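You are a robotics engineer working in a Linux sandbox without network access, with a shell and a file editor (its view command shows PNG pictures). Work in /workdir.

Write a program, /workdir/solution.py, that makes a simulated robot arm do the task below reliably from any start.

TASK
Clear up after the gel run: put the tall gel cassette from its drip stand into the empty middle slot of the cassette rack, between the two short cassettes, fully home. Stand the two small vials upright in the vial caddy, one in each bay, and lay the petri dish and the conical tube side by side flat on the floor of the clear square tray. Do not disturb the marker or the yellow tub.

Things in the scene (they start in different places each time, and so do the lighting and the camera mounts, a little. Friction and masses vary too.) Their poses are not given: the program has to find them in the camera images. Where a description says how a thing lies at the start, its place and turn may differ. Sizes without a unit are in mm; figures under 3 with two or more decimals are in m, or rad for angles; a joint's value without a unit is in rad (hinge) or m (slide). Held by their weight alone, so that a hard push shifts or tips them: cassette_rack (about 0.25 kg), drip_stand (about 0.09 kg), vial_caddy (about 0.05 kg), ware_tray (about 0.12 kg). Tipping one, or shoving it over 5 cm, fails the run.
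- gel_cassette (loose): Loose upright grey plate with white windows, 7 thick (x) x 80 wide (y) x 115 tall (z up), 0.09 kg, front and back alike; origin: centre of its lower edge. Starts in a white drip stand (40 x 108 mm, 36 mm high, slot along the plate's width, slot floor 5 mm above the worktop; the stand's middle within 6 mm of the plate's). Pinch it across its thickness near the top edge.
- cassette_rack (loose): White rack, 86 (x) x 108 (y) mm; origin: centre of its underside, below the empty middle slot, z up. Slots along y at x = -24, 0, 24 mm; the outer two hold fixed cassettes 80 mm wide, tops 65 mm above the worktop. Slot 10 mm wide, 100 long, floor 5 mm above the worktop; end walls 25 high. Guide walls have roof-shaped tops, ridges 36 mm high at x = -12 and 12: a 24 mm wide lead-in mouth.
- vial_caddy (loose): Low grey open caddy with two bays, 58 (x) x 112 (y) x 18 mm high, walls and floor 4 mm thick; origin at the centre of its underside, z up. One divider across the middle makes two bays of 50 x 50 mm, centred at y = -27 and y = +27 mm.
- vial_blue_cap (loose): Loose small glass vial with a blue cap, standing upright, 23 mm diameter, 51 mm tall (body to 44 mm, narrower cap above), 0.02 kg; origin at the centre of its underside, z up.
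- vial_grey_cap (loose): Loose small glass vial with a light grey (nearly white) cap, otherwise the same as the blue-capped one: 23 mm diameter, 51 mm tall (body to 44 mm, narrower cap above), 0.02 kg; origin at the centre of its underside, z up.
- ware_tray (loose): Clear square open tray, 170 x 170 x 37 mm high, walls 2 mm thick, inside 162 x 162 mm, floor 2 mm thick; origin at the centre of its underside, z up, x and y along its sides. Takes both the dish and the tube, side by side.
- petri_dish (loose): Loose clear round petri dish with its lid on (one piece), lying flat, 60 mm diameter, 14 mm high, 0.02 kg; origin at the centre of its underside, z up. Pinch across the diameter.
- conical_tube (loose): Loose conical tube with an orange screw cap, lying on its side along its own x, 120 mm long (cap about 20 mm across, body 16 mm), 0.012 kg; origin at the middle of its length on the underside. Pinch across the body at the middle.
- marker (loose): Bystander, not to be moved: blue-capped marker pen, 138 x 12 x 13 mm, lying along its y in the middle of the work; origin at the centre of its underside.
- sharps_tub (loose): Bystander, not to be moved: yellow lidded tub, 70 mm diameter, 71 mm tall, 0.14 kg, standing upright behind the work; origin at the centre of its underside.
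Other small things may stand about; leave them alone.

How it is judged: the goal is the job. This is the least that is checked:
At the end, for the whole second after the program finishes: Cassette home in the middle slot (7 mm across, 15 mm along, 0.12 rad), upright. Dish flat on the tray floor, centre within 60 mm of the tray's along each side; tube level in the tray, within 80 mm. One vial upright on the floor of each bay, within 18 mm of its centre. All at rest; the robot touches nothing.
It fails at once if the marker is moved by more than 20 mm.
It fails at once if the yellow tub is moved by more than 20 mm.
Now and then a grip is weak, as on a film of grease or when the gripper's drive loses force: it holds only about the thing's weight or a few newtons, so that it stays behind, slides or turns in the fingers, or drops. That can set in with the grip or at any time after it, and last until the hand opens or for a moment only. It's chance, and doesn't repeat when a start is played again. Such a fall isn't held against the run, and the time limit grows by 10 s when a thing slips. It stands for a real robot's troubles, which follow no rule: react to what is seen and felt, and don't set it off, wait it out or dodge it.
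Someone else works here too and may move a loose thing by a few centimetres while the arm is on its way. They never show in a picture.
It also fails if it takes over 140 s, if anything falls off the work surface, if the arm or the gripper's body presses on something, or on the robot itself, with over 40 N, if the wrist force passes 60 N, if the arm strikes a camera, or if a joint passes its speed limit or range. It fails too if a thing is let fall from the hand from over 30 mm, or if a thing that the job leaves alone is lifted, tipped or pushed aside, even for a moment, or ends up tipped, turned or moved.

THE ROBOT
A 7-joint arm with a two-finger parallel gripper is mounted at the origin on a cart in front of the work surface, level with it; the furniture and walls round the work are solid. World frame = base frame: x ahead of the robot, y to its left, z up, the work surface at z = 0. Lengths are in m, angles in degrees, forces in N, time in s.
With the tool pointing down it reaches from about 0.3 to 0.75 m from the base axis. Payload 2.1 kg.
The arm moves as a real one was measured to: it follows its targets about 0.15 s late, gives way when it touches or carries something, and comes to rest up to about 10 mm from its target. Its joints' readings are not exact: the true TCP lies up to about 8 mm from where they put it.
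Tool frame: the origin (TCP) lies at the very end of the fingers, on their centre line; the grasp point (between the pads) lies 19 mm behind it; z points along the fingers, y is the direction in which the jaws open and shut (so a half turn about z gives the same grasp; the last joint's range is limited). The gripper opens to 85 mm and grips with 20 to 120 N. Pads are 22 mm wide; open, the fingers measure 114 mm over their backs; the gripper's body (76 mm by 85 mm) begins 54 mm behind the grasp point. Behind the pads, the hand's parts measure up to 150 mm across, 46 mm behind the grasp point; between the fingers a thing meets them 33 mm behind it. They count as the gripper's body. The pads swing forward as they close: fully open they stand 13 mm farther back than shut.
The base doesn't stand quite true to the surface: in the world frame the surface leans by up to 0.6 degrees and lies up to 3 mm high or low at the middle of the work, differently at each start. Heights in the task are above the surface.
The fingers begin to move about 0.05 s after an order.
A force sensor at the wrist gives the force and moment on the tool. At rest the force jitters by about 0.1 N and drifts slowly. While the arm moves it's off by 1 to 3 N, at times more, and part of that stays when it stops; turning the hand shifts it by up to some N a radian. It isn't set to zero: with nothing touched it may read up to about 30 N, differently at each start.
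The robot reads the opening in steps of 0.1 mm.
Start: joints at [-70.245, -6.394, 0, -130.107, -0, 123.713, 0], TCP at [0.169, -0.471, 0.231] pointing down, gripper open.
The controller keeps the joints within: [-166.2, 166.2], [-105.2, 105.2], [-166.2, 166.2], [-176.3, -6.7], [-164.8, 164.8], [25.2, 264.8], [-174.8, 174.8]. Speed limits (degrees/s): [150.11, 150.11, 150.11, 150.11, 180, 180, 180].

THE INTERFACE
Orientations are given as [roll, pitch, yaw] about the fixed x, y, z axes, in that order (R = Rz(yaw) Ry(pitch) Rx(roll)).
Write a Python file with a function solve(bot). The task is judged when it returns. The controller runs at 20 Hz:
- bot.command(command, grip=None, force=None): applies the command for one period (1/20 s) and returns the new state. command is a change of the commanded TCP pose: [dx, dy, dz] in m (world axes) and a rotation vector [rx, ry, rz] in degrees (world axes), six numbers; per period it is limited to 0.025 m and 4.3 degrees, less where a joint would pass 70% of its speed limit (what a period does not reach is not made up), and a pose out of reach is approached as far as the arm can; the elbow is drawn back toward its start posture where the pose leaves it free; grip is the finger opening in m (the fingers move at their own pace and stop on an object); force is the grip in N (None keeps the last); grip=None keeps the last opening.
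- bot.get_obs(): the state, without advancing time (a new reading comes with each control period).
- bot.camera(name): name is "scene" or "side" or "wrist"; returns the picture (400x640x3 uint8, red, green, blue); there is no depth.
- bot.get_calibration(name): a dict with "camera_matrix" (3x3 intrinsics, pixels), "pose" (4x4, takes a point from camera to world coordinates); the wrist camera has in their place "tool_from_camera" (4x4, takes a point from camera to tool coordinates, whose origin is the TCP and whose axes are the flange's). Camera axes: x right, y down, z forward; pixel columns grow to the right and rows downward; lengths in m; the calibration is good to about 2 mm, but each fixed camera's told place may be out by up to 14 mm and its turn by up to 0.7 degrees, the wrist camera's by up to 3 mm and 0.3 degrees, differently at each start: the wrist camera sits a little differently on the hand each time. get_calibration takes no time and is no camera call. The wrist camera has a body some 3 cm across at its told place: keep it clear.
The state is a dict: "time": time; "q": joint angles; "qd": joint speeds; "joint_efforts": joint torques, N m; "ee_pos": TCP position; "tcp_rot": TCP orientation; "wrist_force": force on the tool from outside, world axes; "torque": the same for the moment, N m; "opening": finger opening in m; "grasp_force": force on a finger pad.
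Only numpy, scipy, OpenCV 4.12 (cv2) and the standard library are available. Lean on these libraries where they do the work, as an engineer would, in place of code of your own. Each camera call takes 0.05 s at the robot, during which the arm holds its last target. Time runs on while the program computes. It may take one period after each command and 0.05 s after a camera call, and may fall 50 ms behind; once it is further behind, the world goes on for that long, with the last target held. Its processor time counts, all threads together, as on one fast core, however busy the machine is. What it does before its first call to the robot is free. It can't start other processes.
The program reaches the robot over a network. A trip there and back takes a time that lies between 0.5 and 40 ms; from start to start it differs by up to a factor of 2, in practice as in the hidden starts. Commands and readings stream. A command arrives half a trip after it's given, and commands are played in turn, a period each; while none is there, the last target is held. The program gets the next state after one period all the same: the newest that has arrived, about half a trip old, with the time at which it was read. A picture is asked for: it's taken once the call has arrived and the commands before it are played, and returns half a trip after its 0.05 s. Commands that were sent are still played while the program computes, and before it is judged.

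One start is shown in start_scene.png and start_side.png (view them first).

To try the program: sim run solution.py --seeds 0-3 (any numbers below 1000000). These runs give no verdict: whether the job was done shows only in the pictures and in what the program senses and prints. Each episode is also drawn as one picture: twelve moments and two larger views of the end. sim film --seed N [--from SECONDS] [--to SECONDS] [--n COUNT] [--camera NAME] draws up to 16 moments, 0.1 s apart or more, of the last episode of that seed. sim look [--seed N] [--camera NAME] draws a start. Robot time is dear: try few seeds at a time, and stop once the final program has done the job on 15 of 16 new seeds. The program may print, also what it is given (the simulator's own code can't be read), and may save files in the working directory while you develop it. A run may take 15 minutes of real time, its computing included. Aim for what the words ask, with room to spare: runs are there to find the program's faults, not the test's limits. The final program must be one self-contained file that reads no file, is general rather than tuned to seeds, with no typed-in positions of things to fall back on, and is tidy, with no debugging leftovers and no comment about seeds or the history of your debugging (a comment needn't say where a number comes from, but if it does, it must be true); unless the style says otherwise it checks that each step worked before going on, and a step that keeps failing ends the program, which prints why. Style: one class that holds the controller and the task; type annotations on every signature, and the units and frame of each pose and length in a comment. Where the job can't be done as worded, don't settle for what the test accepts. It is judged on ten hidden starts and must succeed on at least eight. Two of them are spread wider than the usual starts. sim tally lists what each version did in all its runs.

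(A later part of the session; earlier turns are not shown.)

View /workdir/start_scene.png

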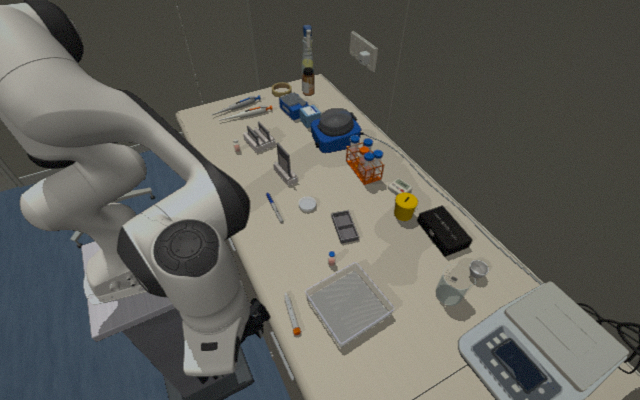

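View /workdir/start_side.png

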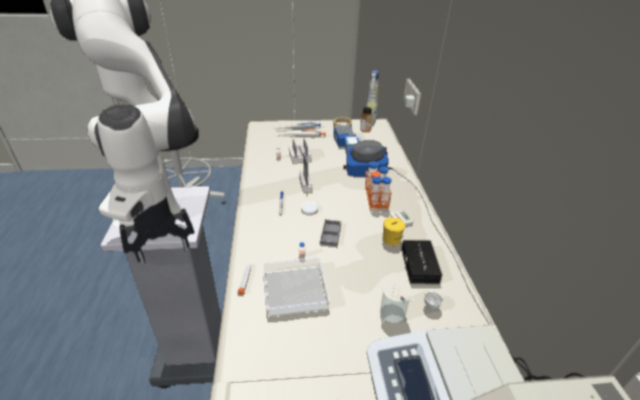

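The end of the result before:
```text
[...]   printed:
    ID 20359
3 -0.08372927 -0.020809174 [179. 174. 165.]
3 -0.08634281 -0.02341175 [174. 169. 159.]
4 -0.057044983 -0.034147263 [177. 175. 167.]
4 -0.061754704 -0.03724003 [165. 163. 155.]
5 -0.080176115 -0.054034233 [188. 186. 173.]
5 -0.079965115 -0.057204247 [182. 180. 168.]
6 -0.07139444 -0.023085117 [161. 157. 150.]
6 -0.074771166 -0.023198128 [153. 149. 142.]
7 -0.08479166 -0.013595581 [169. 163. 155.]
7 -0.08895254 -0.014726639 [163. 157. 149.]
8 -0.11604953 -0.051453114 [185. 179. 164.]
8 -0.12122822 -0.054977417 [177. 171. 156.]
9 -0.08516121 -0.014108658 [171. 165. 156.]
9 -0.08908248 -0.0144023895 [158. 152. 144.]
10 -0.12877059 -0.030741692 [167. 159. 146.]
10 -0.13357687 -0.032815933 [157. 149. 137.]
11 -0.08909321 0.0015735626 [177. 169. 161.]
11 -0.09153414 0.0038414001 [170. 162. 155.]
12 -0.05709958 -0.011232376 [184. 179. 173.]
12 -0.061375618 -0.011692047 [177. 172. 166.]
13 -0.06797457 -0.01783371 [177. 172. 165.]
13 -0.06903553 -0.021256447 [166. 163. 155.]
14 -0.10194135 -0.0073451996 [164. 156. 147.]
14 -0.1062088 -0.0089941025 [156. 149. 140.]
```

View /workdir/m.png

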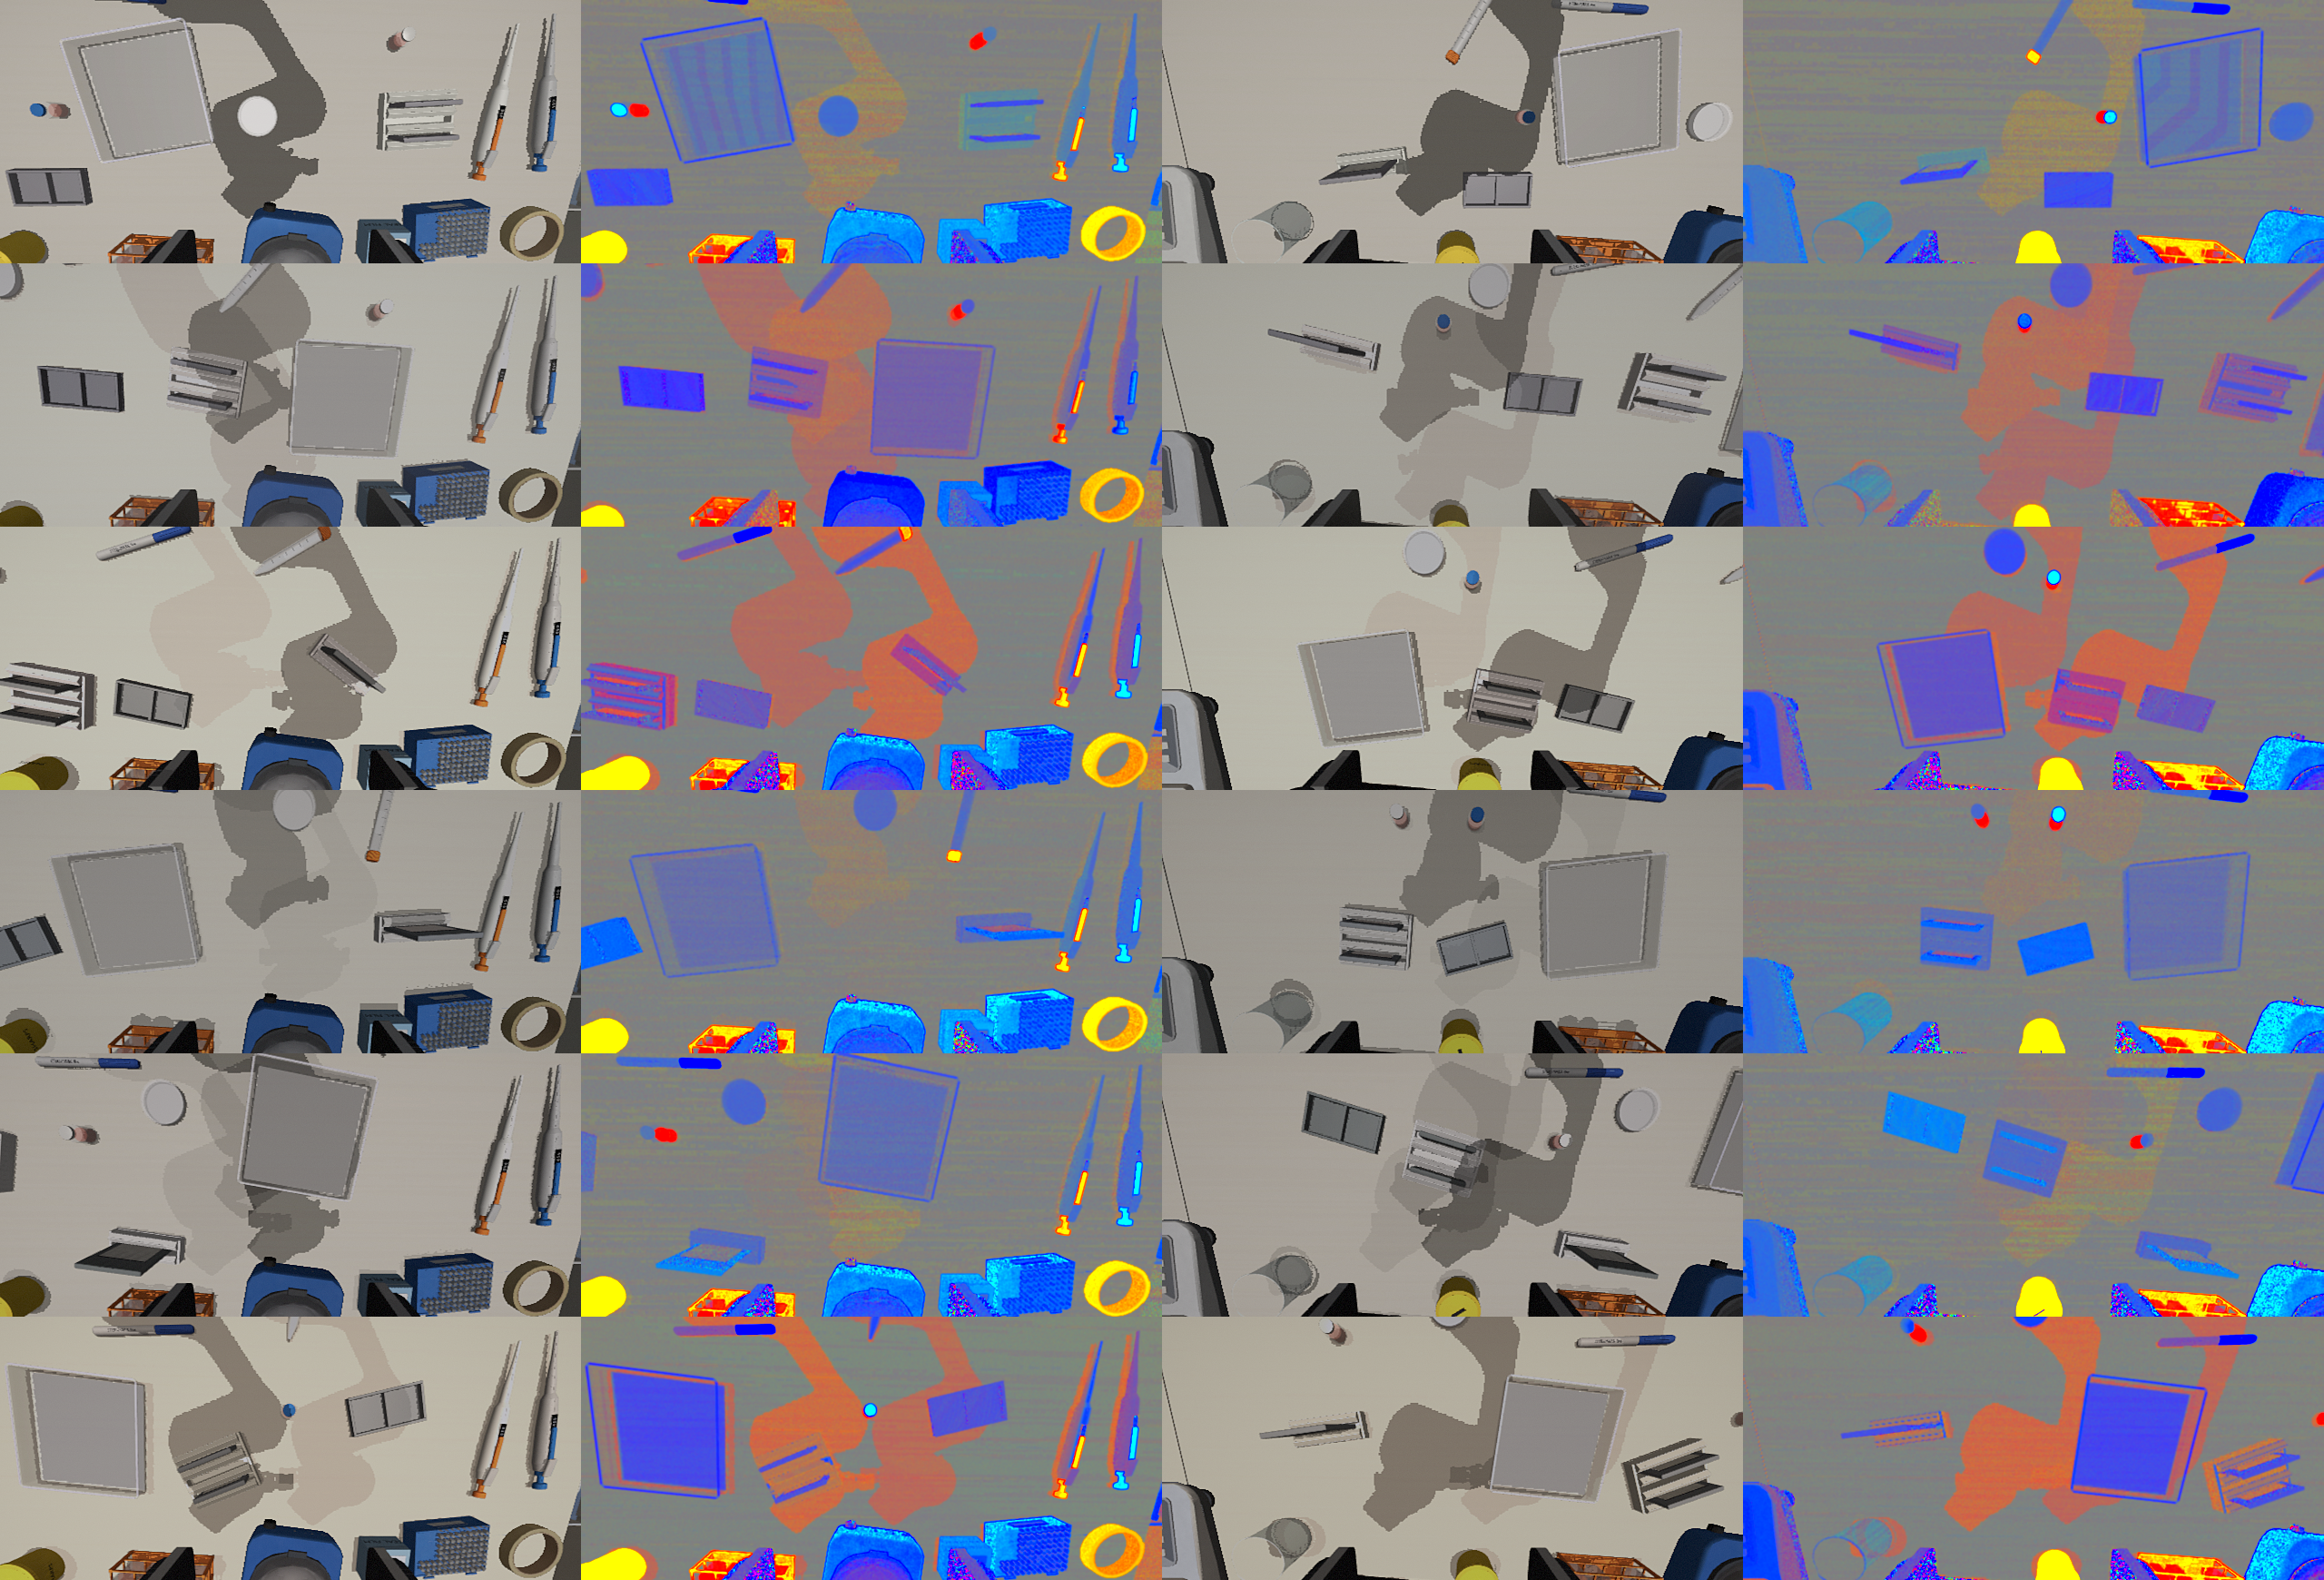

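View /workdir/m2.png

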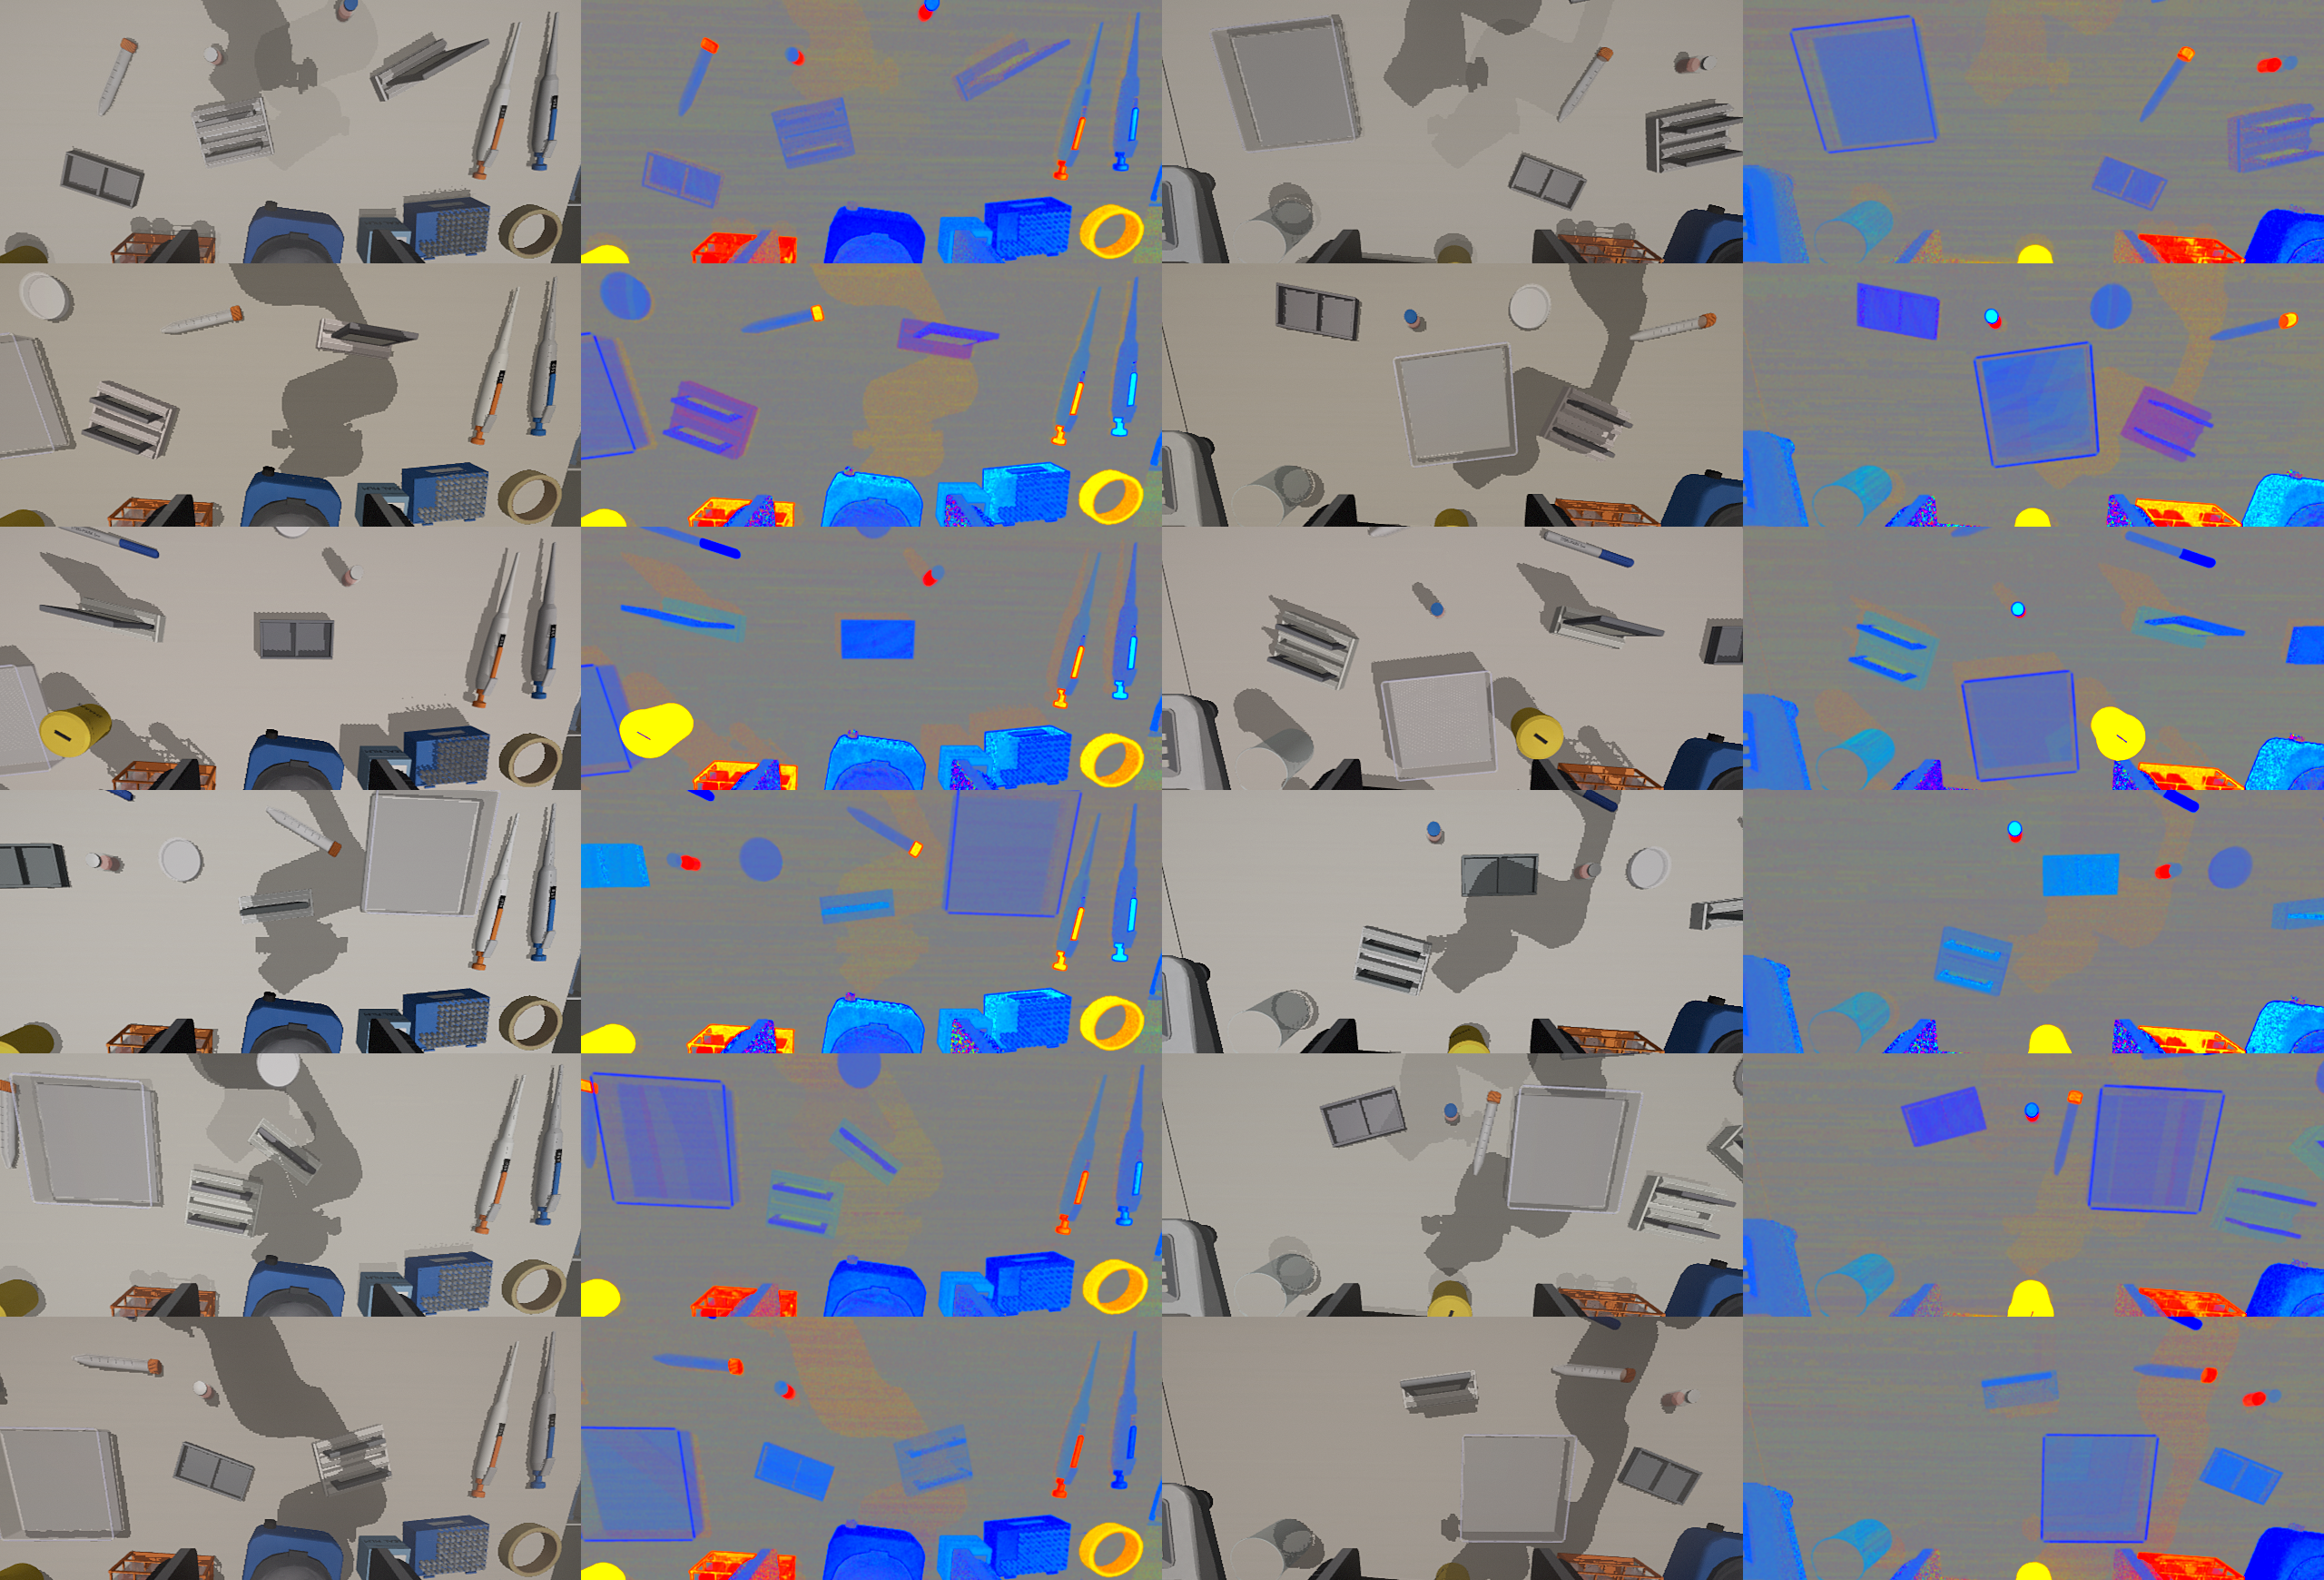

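```bash
cd /workdir; mkdir -p src; cat > src/1_vision.py <<'E'
"""Clear up after a gel run: cassette into its rack, vials into the caddy, dish and tube into the tray.

Things are found by matching the edges of simple solid models with edges in wrist-camera pictures.
Lengths are in m, angles in rad, forces in N and times in s unless a comment says otherwise.
A pose is a 4x4 matrix that takes points from a thing's own frame to the world (robot base) frame.
"""
from __future__ import annotations

from collections import namedtuple
from typing import Any, Callable, Sequence

import cv2
import numpy as np
from scipy import fft, ndimage
from scipy.spatial import ConvexHull, cKDTree
from scipy.spatial.transform import Rotation

Array = np.ndarray
cv2.setNumThreads(1)

# A convex piece of a thing. corners: Nx3, m, thing's frame; planes: its faces' equations, or None if it
# hides nothing; cues: (edge channel, +1 if the channel is higher inside else -1, weight) for its outline.
Part = namedtuple("Part", "corners planes cues")
# parts: list of Part; period: rad, the least turn about the vertical after which it looks the same (0: round).
Model = namedtuple("Model", "parts period")
# camera: pose of the camera, world; matrix: intrinsics, px; free: mask of the pixels the hand leaves free;
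# edges: channel -> (Nx2 places in px, Nx2 unit gradients, search tree).
View = namedtuple("View", "camera matrix free edges")
# pose: the thing's pose, world; score: share of its outline that was seen, 0..1.
Fit = namedtuple("Fit", "pose score")


# ---------------------------------------------------------------------------------------------- geometry
def make_pose(place: Sequence[float] = (0, 0, 0), turn: Sequence[float] = (0, 0, 0)) -> Array:
    """Pose from a place (m) and a rotation vector (rad), both in the parent frame."""
    pose = np.eye(4)
    pose[:3, :3] = cv2.Rodrigues(np.asarray(turn, float))[0]
    pose[:3, 3] = place
    return pose


def apply(pose: Array, points: Array) -> Array:
    """Take points (m) from the pose's own frame to its parent frame."""
    return points @ pose[:3, :3].T + pose[:3, 3]


def turn_between(start: Array, end: Array) -> Array:
    """Rotation vector (rad, parent axes) that turns the first pose's axes into the second's."""
    return Rotation.from_matrix(end[:3, :3] @ start[:3, :3].T).as_rotvec()


def project(camera: Array, matrix: Array, points: Array) -> Array:
    """Pixels of points (m) given in the same frame as the camera's pose."""
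    local = (points - camera[:3, 3]) @ camera[:3, :3]
    return local[:, :2] / np.maximum(local[:, 2:], 0.01) * matrix[0, 0] + matrix[:2, 2]


def cast(view: View, pixels: Array, height: float) -> Array:
    """Where the pixels' rays meet the level plane at this height: Nx2, m, world."""
    rays = np.c_[(pixels - view.matrix[:2, 2]) / view.matrix[0, 0], np.ones(len(pixels))] @ view.camera[:3, :3].T
    return view.camera[:2, 3] + rays[:, :2] * ((height - view.camera[2, 3]) / np.minimum(rays[:, 2:], -0.05))


def box(xs: Sequence[float], ys: Sequence[float], zs: Sequence[float]) -> Array:
    """Corners (m) of a box from its bounds in mm; a single bound makes it a flat rectangle."""
    return np.array([(x, y, z) for x in xs for y in ys for z in zs]) / 1000


def drum(*rings: tuple[float, float]) -> Array:
    """Corners (m) of a round solid about z from its rings' (radius, z) in mm."""
    angles = np.linspace(0, 2 * np.pi, 24, endpoint=False)
    return np.vstack([np.c_[r * np.cos(angles), r * np.sin(angles), np.full(24, z)] for r, z in rings]) / 1000


def solid(corners: Array, *cues: tuple[str, int, float]) -> Part:
    """An opaque part; corners in m, thing's frame."""
    return Part(corners, np.unique(ConvexHull(corners).equations.round(7), axis=0), cues)


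def sheer(corners: Array, *cues: tuple[str, int, float]) -> Part:
    """A clear or flat part, which hides nothing; corners in m, thing's frame."""
    return Part(corners, None, cues)


def moved(model: Model, pose: Array, period: float) -> Model:
    """The same thing described in another frame; pose takes the old frame to the new."""
    parts = [(sheer if p.planes is None else solid)(apply(pose, p.corners), *p.cues) for p in model.parts]
    return Model(parts, period)


# ------------------------------------------------------------------------------------------------ models
def build_models() -> dict[str, Model]:
    """The things' shapes in their own frames as the task gives them; the figures are in mm."""
    edge, dark, blue, bright = ("any", 1, 1.0), ("light", -1, 1.0), ("blue", 1, 1.0), ("light", 1, 1.0)
    faint = ("any", 1, 0.4)

    cassette = [solid(box((-3.5, 3.5), (-40, 40), (25, 115)), dark, blue, edge),
                sheer(box((-3.5, 3.5), (-40, 40), (115,)), edge)]
    cassette += [sheer(box((x,), (-32, 32), (25, 82)), bright) for x in (-3.6, 3.6)]
    rack = [solid(box((-43, 43), (-54, 54), (0, 25)), edge)]
    for x in (-24, 24):
        rack += [solid(box((x - 3.5, x + 3.5), (-40, 40), (25, 65)), dark, blue),
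                 sheer(box((x - 3.5, x + 3.5), (-40, 40), (65,)), edge)]
    rack += [solid(np.vstack([box((x - 7, x + 7), (-50, 50), (25, 29)), box((x,), (-50, 50), (36,))]), faint)
             for x in (-36, -12, 12, 36)]
    caddy = [sheer(box((-29, 29), (-56, 56), (0, 18)), dark, blue)]
    caddy += [sheer(box((-25, 25), (y - 25, y + 25), (18,)), faint) for y in (-27, 27)]
    tray = [sheer(box((-85, 85), (-85, 85), (37,)), blue, bright),
            sheer(box((-81, 81), (-81, 81), (37,)), ("blue", -1, 1.0), ("light", -1, 1.0))]
    dish = [sheer(drum((30, 0), (30, 14)), blue, bright)]
    along_x = make_pose((0, 0, 0.009), (0, np.pi / 2, 0))
    tube = [solid(apply(along_x, drum((10, 48), (10, 60))), ("orange", 1, 3.0)),
            sheer(apply(along_x, drum((2, -60), (8, -38), (8, 50))), blue, edge)]
    liquid = sheer(drum((10, 2), (10, 24)), ("pink", 1, 1.0))
    cap = drum((9.5, 44), (9.5, 51))
    marker = [solid(box((-6, 6), (22, 69), (3, 10)), ("cobalt", 1, 2.0)), sheer(box((-5.5, 5.5), (-69, 25), (3, 9)), blue)]
    return {
        "cassette": Model(cassette, np.pi), "rack": Model(rack, np.pi), "caddy": Model(caddy, np.pi),
        "tray": Model(tray, np.pi / 2), "dish": Model(dish, 0.0), "tube": Model(tube, 2 * np.pi),
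        "blue vial": Model([liquid, solid(cap, ("cobalt", 1, 1.5))], 0.0),
        "grey vial": Model([liquid, solid(cap, blue, faint, ("cobalt", 1, -1.0))], 0.0),
        "marker": Model(marker, 2 * np.pi),
    }


# ------------------------------------------------------------------------------------------------ vision
ANGLE_PX = 6.0   # px of distance that one rad of difference in direction counts for when edges are matched
CELL = 0.0025    # m, world: grid of the coarse search


def colour_planes(picture: Array) -> tuple[Array, Array, Array]:
    """Log brightness, blueness and pinkness of each pixel; the last two hardly change in a shadow."""
    red, green, blue = cv2.split(cv2.log(cv2.GaussianBlur(picture.astype(np.float32), (0, 0), 0.8) + 2))
    return (red + green + blue) / 3, blue - red, red + blue - 2 * green


def edge_keys(channel: str, pixels: Array, normals: Array) -> Array:
    """Search keys of edge points: place (px) and direction; on channel 'any' without the sign."""
    if channel == "any":
        normals = np.c_[normals[:, 0] ** 2 - normals[:, 1] ** 2, 2 * normals[:, 0] * normals[:, 1]] / 2
    return np.c_[pixels, ANGLE_PX * normals]


def find_edges(picture: Array, free: Array, bench_tint: Array) -> dict[str, tuple[Array, Array, cKDTree]]:
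    """Sub-pixel edge points of each channel; bench_tint is the worktop's (blueness, pinkness)."""
    light, blue, pink = colour_planes(picture)
    blue, pink = blue - np.float32(bench_tint[0]), pink - np.float32(bench_tint[1])
    trust = np.minimum(cv2.exp(cv2.erode(light, np.ones((3, 3), np.uint8))) / 110, 1)  # dark pixels' colour is noisy
    planes = {"light": light / 0.014,
              "blue": cv2.GaussianBlur(np.clip(blue, -0.01, 0.16), (0, 0), 0.6) / 0.0045,
              "pink": np.clip(np.minimum(pink, -blue), 0.04, 0.2) / 0.012,
              "orange": np.clip(-blue, 0.15, 0.7) / 0.05,
              "cobalt": np.clip(blue, 0.2, 0.7) / 0.04}
    found = {}
    for channel, plane in planes.items():
        gain = 100 / 8 * (trust if channel in ("blue", "pink") else 1)
        dx, dy = cv2.Sobel(plane, -1, 1, 0) * gain, cv2.Sobel(plane, -1, 0, 1) * gain
        thin = cv2.Canny(dx.astype(np.int16), dy.astype(np.int16), 70, 110, L2gradient=True)
        rows, cols = np.nonzero(thin * free)
        size = cv2.magnitude(dx, dy)
        normals = np.c_[dx[rows, cols], dy[rows, cols]] / size[rows, cols, None]
        pixels = np.c_[cols, rows].astype(float)
        behind, ahead = (ndimage.map_coordinates(size, (pixels + k * normals).T[::-1], order=1) for k in (-1, 1))
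        shift = 0.5 * (ahead - behind) / np.maximum(2 * size[rows, cols] - ahead - behind, 1e-3)
        found[channel] = (pixels + np.clip(shift, -0.6, 0.6)[:, None] * normals, normals)
    apart = cKDTree(found["light"][0]).query(found["blue"][0], distance_upper_bound=1.5)[0] > 1.5
    found["any"] = tuple(np.vstack([a, b[apart]]) for a, b in zip(found["light"], found["blue"]))
    return {c: (p, n, cKDTree(edge_keys(c, p, n), balanced_tree=False)) for c, (p, n) in found.items()}


def outline(model: Model, eye: Array, spacing: float) -> dict[str, tuple[Array, Array, Array]]:
    """Points on the visible outlines of the model's parts, seen from eye (m, thing's frame), spacing m apart.

    Returns channel -> (points, unit normals that point up the channel's gradient, weights), thing's frame.
    """
    ahead = -eye / np.linalg.norm(eye)
    across = np.linalg.svd(ahead[None])[2][1:]
    samples: dict[str, list] = {}
    for part in model.parts:
        rays = part.corners - eye
        flat = (1000 * rays @ across.T / (rays @ ahead)[:, None]).astype(np.float32)
        ring = part.corners[cv2.convexHull(flat, returnPoints=False).ravel()]
        sides = np.roll(ring, -1, axis=0) - ring
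        lengths = np.linalg.norm(np.cross(sides, ahead), axis=1) + 1e-9
        marks = np.arange(spacing / 2, lengths.sum(), spacing)
        side = np.searchsorted(np.cumsum(lengths), marks)
        points = ring[side] + sides[side] * (1 - (np.cumsum(lengths)[side] - marks) / lengths[side])[:, None]
        normals = np.cross(sides[side], points - eye)
        normals /= np.linalg.norm(normals, axis=1, keepdims=True) + 1e-12
        normals *= np.sign(np.sum(normals * (part.corners.mean(axis=0) - points), axis=1))[:, None]
        seen = np.ones(len(points), bool)
        for other in model.parts:
            if other is not part and other.planes is not None:
                depth = points @ other.planes[:, :3].T + other.planes[:, 3] + 0.00005
                rate = (eye - points) @ other.planes[:, :3].T + 1e-12
                enter = np.where(rate < 0, -depth / rate, 0).max(axis=1)
                seen &= enter >= np.where(rate > 0, -depth / rate, 1).min(axis=1)
        for channel, sign, weight in part.cues:
            samples.setdefault(channel, []).append((points[seen], sign * normals[seen], np.full(seen.sum(), weight)))
    return {channel: tuple(np.concatenate(column) for column in zip(*rows)) for channel, rows in samples.items()}


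def refine(model: Model, pose: Array, views: Sequence[View], spread: Sequence[float],
           axes: Array = np.eye(3), gates: Sequence[float] = (5, 4, 3, 2.5, 2, 2)) -> Fit:
    """Draw the model's outline onto the nearest edges (robust Gauss-Newton) and score the match.

    spread: how far the pose may be off along (m) and about (rad) the given axes (columns, world).
    gates: the reach of the matching in each round, px.
    """
    pose, drift, spread = pose.copy(), np.zeros(6), np.asarray(spread, float)
    spacing = min(0.004, max(np.ptp(part.corners, axis=0).max() for part in model.parts) / 12)
    groups = [(view, channel, *samples) for view in views for channel, samples in
              outline(model, apply(np.linalg.inv(pose), view.camera[:3, 3]), spacing).items()]
    whole = sum(weights[weights > 0].sum() for *_, weights in groups) / len(views)
    for gate in gates:
        normal_matrix, right_side, matched, visible = np.eye(6), -drift, 0.0, 0.0
        for view, channel, points, normals, weights in groups:
            points, normals = apply(pose, points), normals @ pose[:3, :3].T
            pixels = project(view.camera, view.matrix, points)
            cols, rows = np.clip(pixels.round().astype(int), 0, np.array(view.free.shape[::-1]) - 1).T
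            keep = view.free[rows, cols]
            visible += weights[keep & (weights > 0)].sum()
            places, _, tree = view.edges[channel]
            if not keep.any() or not len(places):
                continue
            points, normals, weights, pixels = points[keep], normals[keep], weights[keep], pixels[keep]
            facing = (normals @ view.camera[:3, :3])[:, :2]
            foreshortening = np.linalg.norm(facing, axis=1) + 1e-9
            facing /= foreshortening[:, None]
            distance, nearest = tree.query(edge_keys(channel, pixels, facing), distance_upper_bound=gate + 1)
            hit = np.isfinite(distance)
            miss = np.sum((places[np.where(hit, nearest, 0)] - pixels) * facing, axis=1)
            matched += np.sum(weights * hit * np.exp(-0.5 * (miss / 1.2) ** 2))
            zoom = view.matrix[0, 0] / ((points - view.camera[:3, 3]) @ view.camera[:3, 2]) / foreshortening
            jacobian = np.c_[normals @ axes, np.cross(points - pose[:3, 3], normals) @ axes] * zoom[:, None] * spread
            trust = 0.3 * np.maximum(weights, 0) * hit / (1 + (2.5 * miss / gate) ** 2) ** 2
            normal_matrix += jacobian.T @ (jacobian * trust[:, None])
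            right_side += jacobian.T @ (trust * miss)
        step = np.linalg.solve(normal_matrix, right_side)
        drift += step
        pose[:3, 3] += axes @ (step * spread)[:3]
        pose[:3, :3] = cv2.Rodrigues(axes @ (step * spread)[3:])[0] @ pose[:3, :3]
    return Fit(pose, matched / max(visible, 0.6 * whole))


def propose(model: Model, views: Sequence[View], low: Array, high: Array, floor: float, yaws: Array,
            count: int) -> list[Array]:
    """The likeliest poses (world) of a thing standing at height floor between the corners low and high (m, world).

    Edges are cast onto the levels of the model's outline as seen from above and correlated with it.
    """
    samples = outline(model, np.array([0, 0, 100.0]), CELL)
    margin = max(np.linalg.norm(part.corners[:, :2], axis=1).max() for part in model.parts) + 2 * CELL
    origin = low - margin
    shape = tuple(fft.next_fast_len(int(n)) for n in (high - low + 2 * margin) / CELL + 1)
    cells = origin + CELL * np.indices(shape)[:, ::4, ::4].reshape(2, -1).T
    layers = []
    for channel, (points, normals, weights) in samples.items():
        power = 2 if channel == "any" else 1
        levels = np.round(points[:, 2] / 0.012)
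        for level in np.unique(levels):
            on = levels == level
            height = floor + points[on, 2].mean()
            field, cover = np.zeros(shape, np.complex64), np.zeros(len(cells), np.float32)
            for view in views:
                pixels, gradients, _ = view.edges[channel]
                spots = cast(view, pixels, height)
                index = np.round((spots - origin) / CELL).astype(int)
                inside = np.all((index >= 0) & (index < shape), axis=1)
                along = (cast(view, pixels[inside] + gradients[inside, ::-1] * (1, -1), height) - spots[inside]) @ (1, 1j)
                np.add.at(field, tuple(index[inside].T), abs(along) * (-1j * along / abs(along)) ** power / CELL)
                cols, rows = np.clip(project(view.camera, view.matrix, np.c_[cells, np.full(len(cells), height)]),
                                     0, np.array(view.free.shape[::-1]) - 1).astype(int).T
                cover += view.free[rows, cols]
            cover = cv2.resize(cover.reshape(-(-shape[0] // 4), -1), shape[::-1])
            spectrum = fft.fft2(ndimage.gaussian_filter(field / np.maximum(cover, 1), 0.7))
            layers.append((spectrum, points[on, :2] @ (1, 1j), normals[on, :2] @ (1, 1j), weights[on], power))
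    best, best_yaw = np.full(shape, -np.inf), np.zeros(shape)
    for yaw in yaws:
        total = np.zeros(shape, np.complex64)
        for spectrum, spots, normals, weights, power in layers:
            spots = spots * np.exp(1j * yaw) / CELL
            kernel = np.zeros(shape, np.complex64)
            np.add.at(kernel, (-spots.real.round().astype(int), -spots.imag.round().astype(int)),
                      weights * np.conj(normals * np.exp(1j * yaw)) ** power)
            total += spectrum * fft.fft2(kernel)
        match = fft.ifft2(total).real
        best_yaw[match > best] = yaw
        best = np.maximum(best, match)
    peaks = np.argwhere(best == ndimage.maximum_filter(best, 5))
    peaks = peaks[np.all((origin + peaks * CELL >= low) & (origin + peaks * CELL <= high), axis=1)]
    peaks = peaks[np.argsort(-best[tuple(peaks.T)])[:count]]
    return [make_pose((*(origin + peak * CELL), floor), (0, 0, best_yaw[tuple(peak)])) for peak in peaks]
E
cat > off.py <<'E'
import pickle,time,sys
exec(open('src/1_vision.py').read())
M=build_models()
def views_of(s,idx=range(6)):
    D=pickle.load(open(f'data/a{s}.pkl','rb'));c=D['cal']['wrist'];V=[];I=[]
    _,b,m=colour_planes(D['shots'][1][0]);tint=np.array([np.median(b[60:250]),np.median(m[60:250])])
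    for k in idx:
        im,o=D['shots'][k];T=np.eye(4);T[:3,:3]=Rotation.from_euler('xyz',o['tcp_rot'],degrees=True).as_matrix();T[:3,3]=o['ee_pos']
        free=np.zeros((400,640),bool);free[2:295,2:-2]=1;free[250:,155:228]=0;free[250:,395:470]=0
        V.append(View(T@c['tool_from_camera'],c['camera_matrix'],free,find_edges(im,free,tint)));I.append(im)
    return V,I
def draw(im,v,model,pose,z=2,col=None):
    for ch,(p,n,w) in outline(model,apply(np.linalg.inv(pose),v.camera[:3,3]),0.004).items():
        for u in project(v.camera,v.matrix,apply(pose,p)): cv2.circle(im,tuple(((u+.5)*z-.5).round().astype(int).tolist()),1,col or (0,255,0),-1)
if __name__=='__main__':
  for s in map(int,sys.argv[1:]):
    t=time.process_time();V,I=views_of(s);t1=time.process_time();R={};line=''
    for n,m in M.items():
        yaws=np.arange(0,m.period or .01,np.radians(3 if n=='tray' else 6))
        P=propose(m,V,np.array([.24,-.48]),np.array([.78,.48]),0,yaws,4)
        F=[refine(m,p,V,(.01,.01,.005,1e-6,1e-6,.1)) for p in P];k=int(np.argmax([f.score for f in F]));R[n]=F[k]
        oth=max([f.score for f in F if np.linalg.norm(f.pose[:2,3]-F[k].pose[:2,3])>.02]+[0])
        line+='%s[%d] %.2f/%.2f z%.0f| '%(n[:5],k,F[k].score,oth,F[k].pose[2,3]*1e3)
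    print(s,line,'%.2f %.2f'%(t1-t,time.process_time()-t1))
    out=[]
    for v,im in zip(V,I):
        im=cv2.resize(im[:300],None,fx=2,fy=2,interpolation=cv2.INTER_CUBIC)
        for n in R: draw(im,v,M[n],R[n].pose)
        out.append(im)
    cv2.imwrite(f'data/o{s}.png',np.vstack([np.hstack(out[i:i+2]) for i in (0,2,4)])[...,::-1])
    pickle.dump({n:tuple(f) for n,f in R.items()},open(f'data/r{s}.pk','wb'))
E
export OMP_NUM_THREADS=1 OPENBLAS_NUM_THREADS=1; python3 off.py 0 1 2 3 4 5 6 7 8 9 10 11 12 13 14
```

```text
0 casse[0] 0.43/0.20 z-1| rack[0] 0.70/0.35 z3| caddy[3] 0.65/0.56 z-4| tray[0] 0.65/0.29 z8| dish[0] 0.69/0.20 z6| tube[0] 0.78/0.40 z4| blue [0] 0.54/0.28 z5| grey [0] 0.65/0.43 z1| marke[0] 0.73/0.37 z0|  0.15 1.75
1 casse[1] 0.19/0.10 z-0| rack[0] 0.73/0.34 z1| caddy[0] 0.71/0.60 z4| tray[0] 0.68/0.38 z6| dish[0] 0.61/0.20 z2| tube[0] 0.92/0.38 z-3| blue [0] 0.55/0.32 z1| grey [0] 0.64/0.47 z1| marke[0] 0.52/0.45 z1|  0.14 1.83
2 casse[2] 0.27/0.25 z-2| rack[0] 0.76/0.35 z2| caddy[0] 0.67/0.66 z0| tray[1] 0.61/0.23 z9| dish[0] 0.64/0.19 z4| tube[0] 0.82/0.46 z-3| blue [0] 0.56/0.18 z0| grey [0] 0.62/0.36 z1| marke[0] 0.61/0.55 z1|  0.14 1.80
3 casse[3] 0.34/0.22 z3| rack[0] 0.69/0.26 z0| caddy[0] 0.70/0.64 z2| tray[0] 0.55/0.30 z1| dish[0] 0.58/0.18 z0| tube[0] 0.69/0.36 z-0| blue [0] 0.56/0.27 z3| grey [0] 0.51/0.35 z-4| marke[0] 0.74/0.47 z-6|  0.15 1.83
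4 casse[1] 0.16/0.16 z-0| rack[0] 0.70/0.40 z0| caddy[0] 0.69/0.59 z3| tray[0] 0.58/0.32 z-2| dish[0] 0.42/0.17 z7| tube[0] 0.73/0.41 z-2| blue [0] 0.55/0.24 z1| grey [0] 0.56/0.42 z-4| marke[0] 0.76/0.44 z-1|  0.15 1.99
5 casse[3] 0.13/0.12 z-0| rack[0] 0.69/0.34 z-0| caddy[0] 0.64/0.43 z1| tray[0] 0.58/0.41 z3| dish[0] 0.44/0.18 z0| tube[0] 0.65/0.40 z-1| blue [0] 0.51/0.27 z1| grey [0] 0.63/0.36 z-3| marke[0] 0.54/0.52 z0|  0.16 1.94
6 casse[2] 0.15/0.15 z1| rack[0] 0.54/0.37 z-2| caddy[0] 0.59/0.36 z3| tray[0] 0.52/0.33 z4| dish[0] 0.49/0.23 z3| tube[0] 0.74/0.43 z-1| blue [0] 0.50/0.26 z3| grey [0] 0.49/0.39 z2| marke[0] 0.82/0.53 z3|  0.15 1.93
7 casse[1] 0.17/0.15 z0| rack[0] 0.78/0.40 z4| caddy[0] 0.68/0.38 z1| tray[0] 0.56/0.27 z4| dish[0] 0.58/0.21 z3| tube[0] 0.92/0.41 z-3| blue [0] 0.64/0.25 z-3| grey [0] 0.64/0.26 z4| marke[0] 0.73/0.43 z3|  0.16 2.02
8 casse[2] 0.16/0.10 z0| rack[0] 0.67/0.30 z1| caddy[0] 0.64/0.56 z3| tray[0] 0.52/0.32 z-0| dish[0] 0.56/0.26 z4| tube[0] 0.74/0.35 z-3| blue [0] 0.55/0.25 z2| grey [0] 0.61/0.44 z5| marke[0] 0.55/0.51 z2|  0.17 1.98
9 casse[1] 0.11/0.11 z1| rack[0] 0.65/0.40 z-1| caddy[0] 0.62/0.31 z3| tray[0] 0.53/0.32 z9| dish[0] 0.77/0.28 z6| tube[0] 0.65/0.41 z0| blue [0] 0.51/0.23 z0| grey [0] 0.55/0.50 z-2| marke[0] 0.76/0.54 z1|  0.15 1.87
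10 casse[1] 0.17/0.15 z-0| rack[0] 0.75/0.34 z2| caddy[0] 0.74/0.68 z5| tray[0] 0.74/0.41 z7| dish[0] 0.59/0.20 z5| tube[0] 0.70/0.42 z-1| blue [0] 0.59/0.13 z1| grey [0] 0.72/0.41 z-4| marke[0] 0.86/0.46 z0|  0.15 1.89
11 casse[2] 0.17/0.16 z-0| rack[0] 0.73/0.34 z3| caddy[0] 0.55/0.29 z-3| tray[0] 0.69/0.21 z5| dish[0] 0.71/0.22 z-5| tube[0] 0.85/0.35 z-0| blue [0] 0.59/0.22 z1| grey [0] 0.45/0.18 z-2| marke[0] 0.66/0.46 z-4|  0.15 1.87
12 casse[1] 0.14/0.13 z-0| rack[0] 0.69/0.31 z7| caddy[0] 0.59/0.31 z1| tray[0] 0.55/0.39 z2| dish[0] 0.52/0.18 z2| tube[0] 0.66/0.38 z-2| blue [0] 0.49/0.27 z3| grey [0] 0.52/0.31 z4| marke[0] 0.72/0.51 z1|  0.15 1.80
13 casse[3] 0.13/0.12 z0| rack[0] 0.70/0.38 z1| caddy[0] 0.72/0.37 z5| tray[0] 0.57/0.32 z3| dish[0] 0.65/0.24 z2| tube[0] 0.62/0.45 z1| blue [0] 0.54/0.40 z3| grey [0] 0.71/0.40 z-2| marke[0] 0.81/0.50 z2|  0.15 1.92
14 casse[2] 0.21/0.14 z-1| rack[0] 0.75/0.31 z-2| caddy[0] 0.65/0.57 z-2| tray[0] 0.59/0.29 z6| dish[0] 0.75/0.17 z-5| tube[0] 0.68/0.38 z-1| blue [0] 0.57/0.25 z0| grey [0] 0.50/0.38 z0| marke[0] 0.69/0.48 z-0|  0.15 1.79
```

View /workdir/data/o0.png

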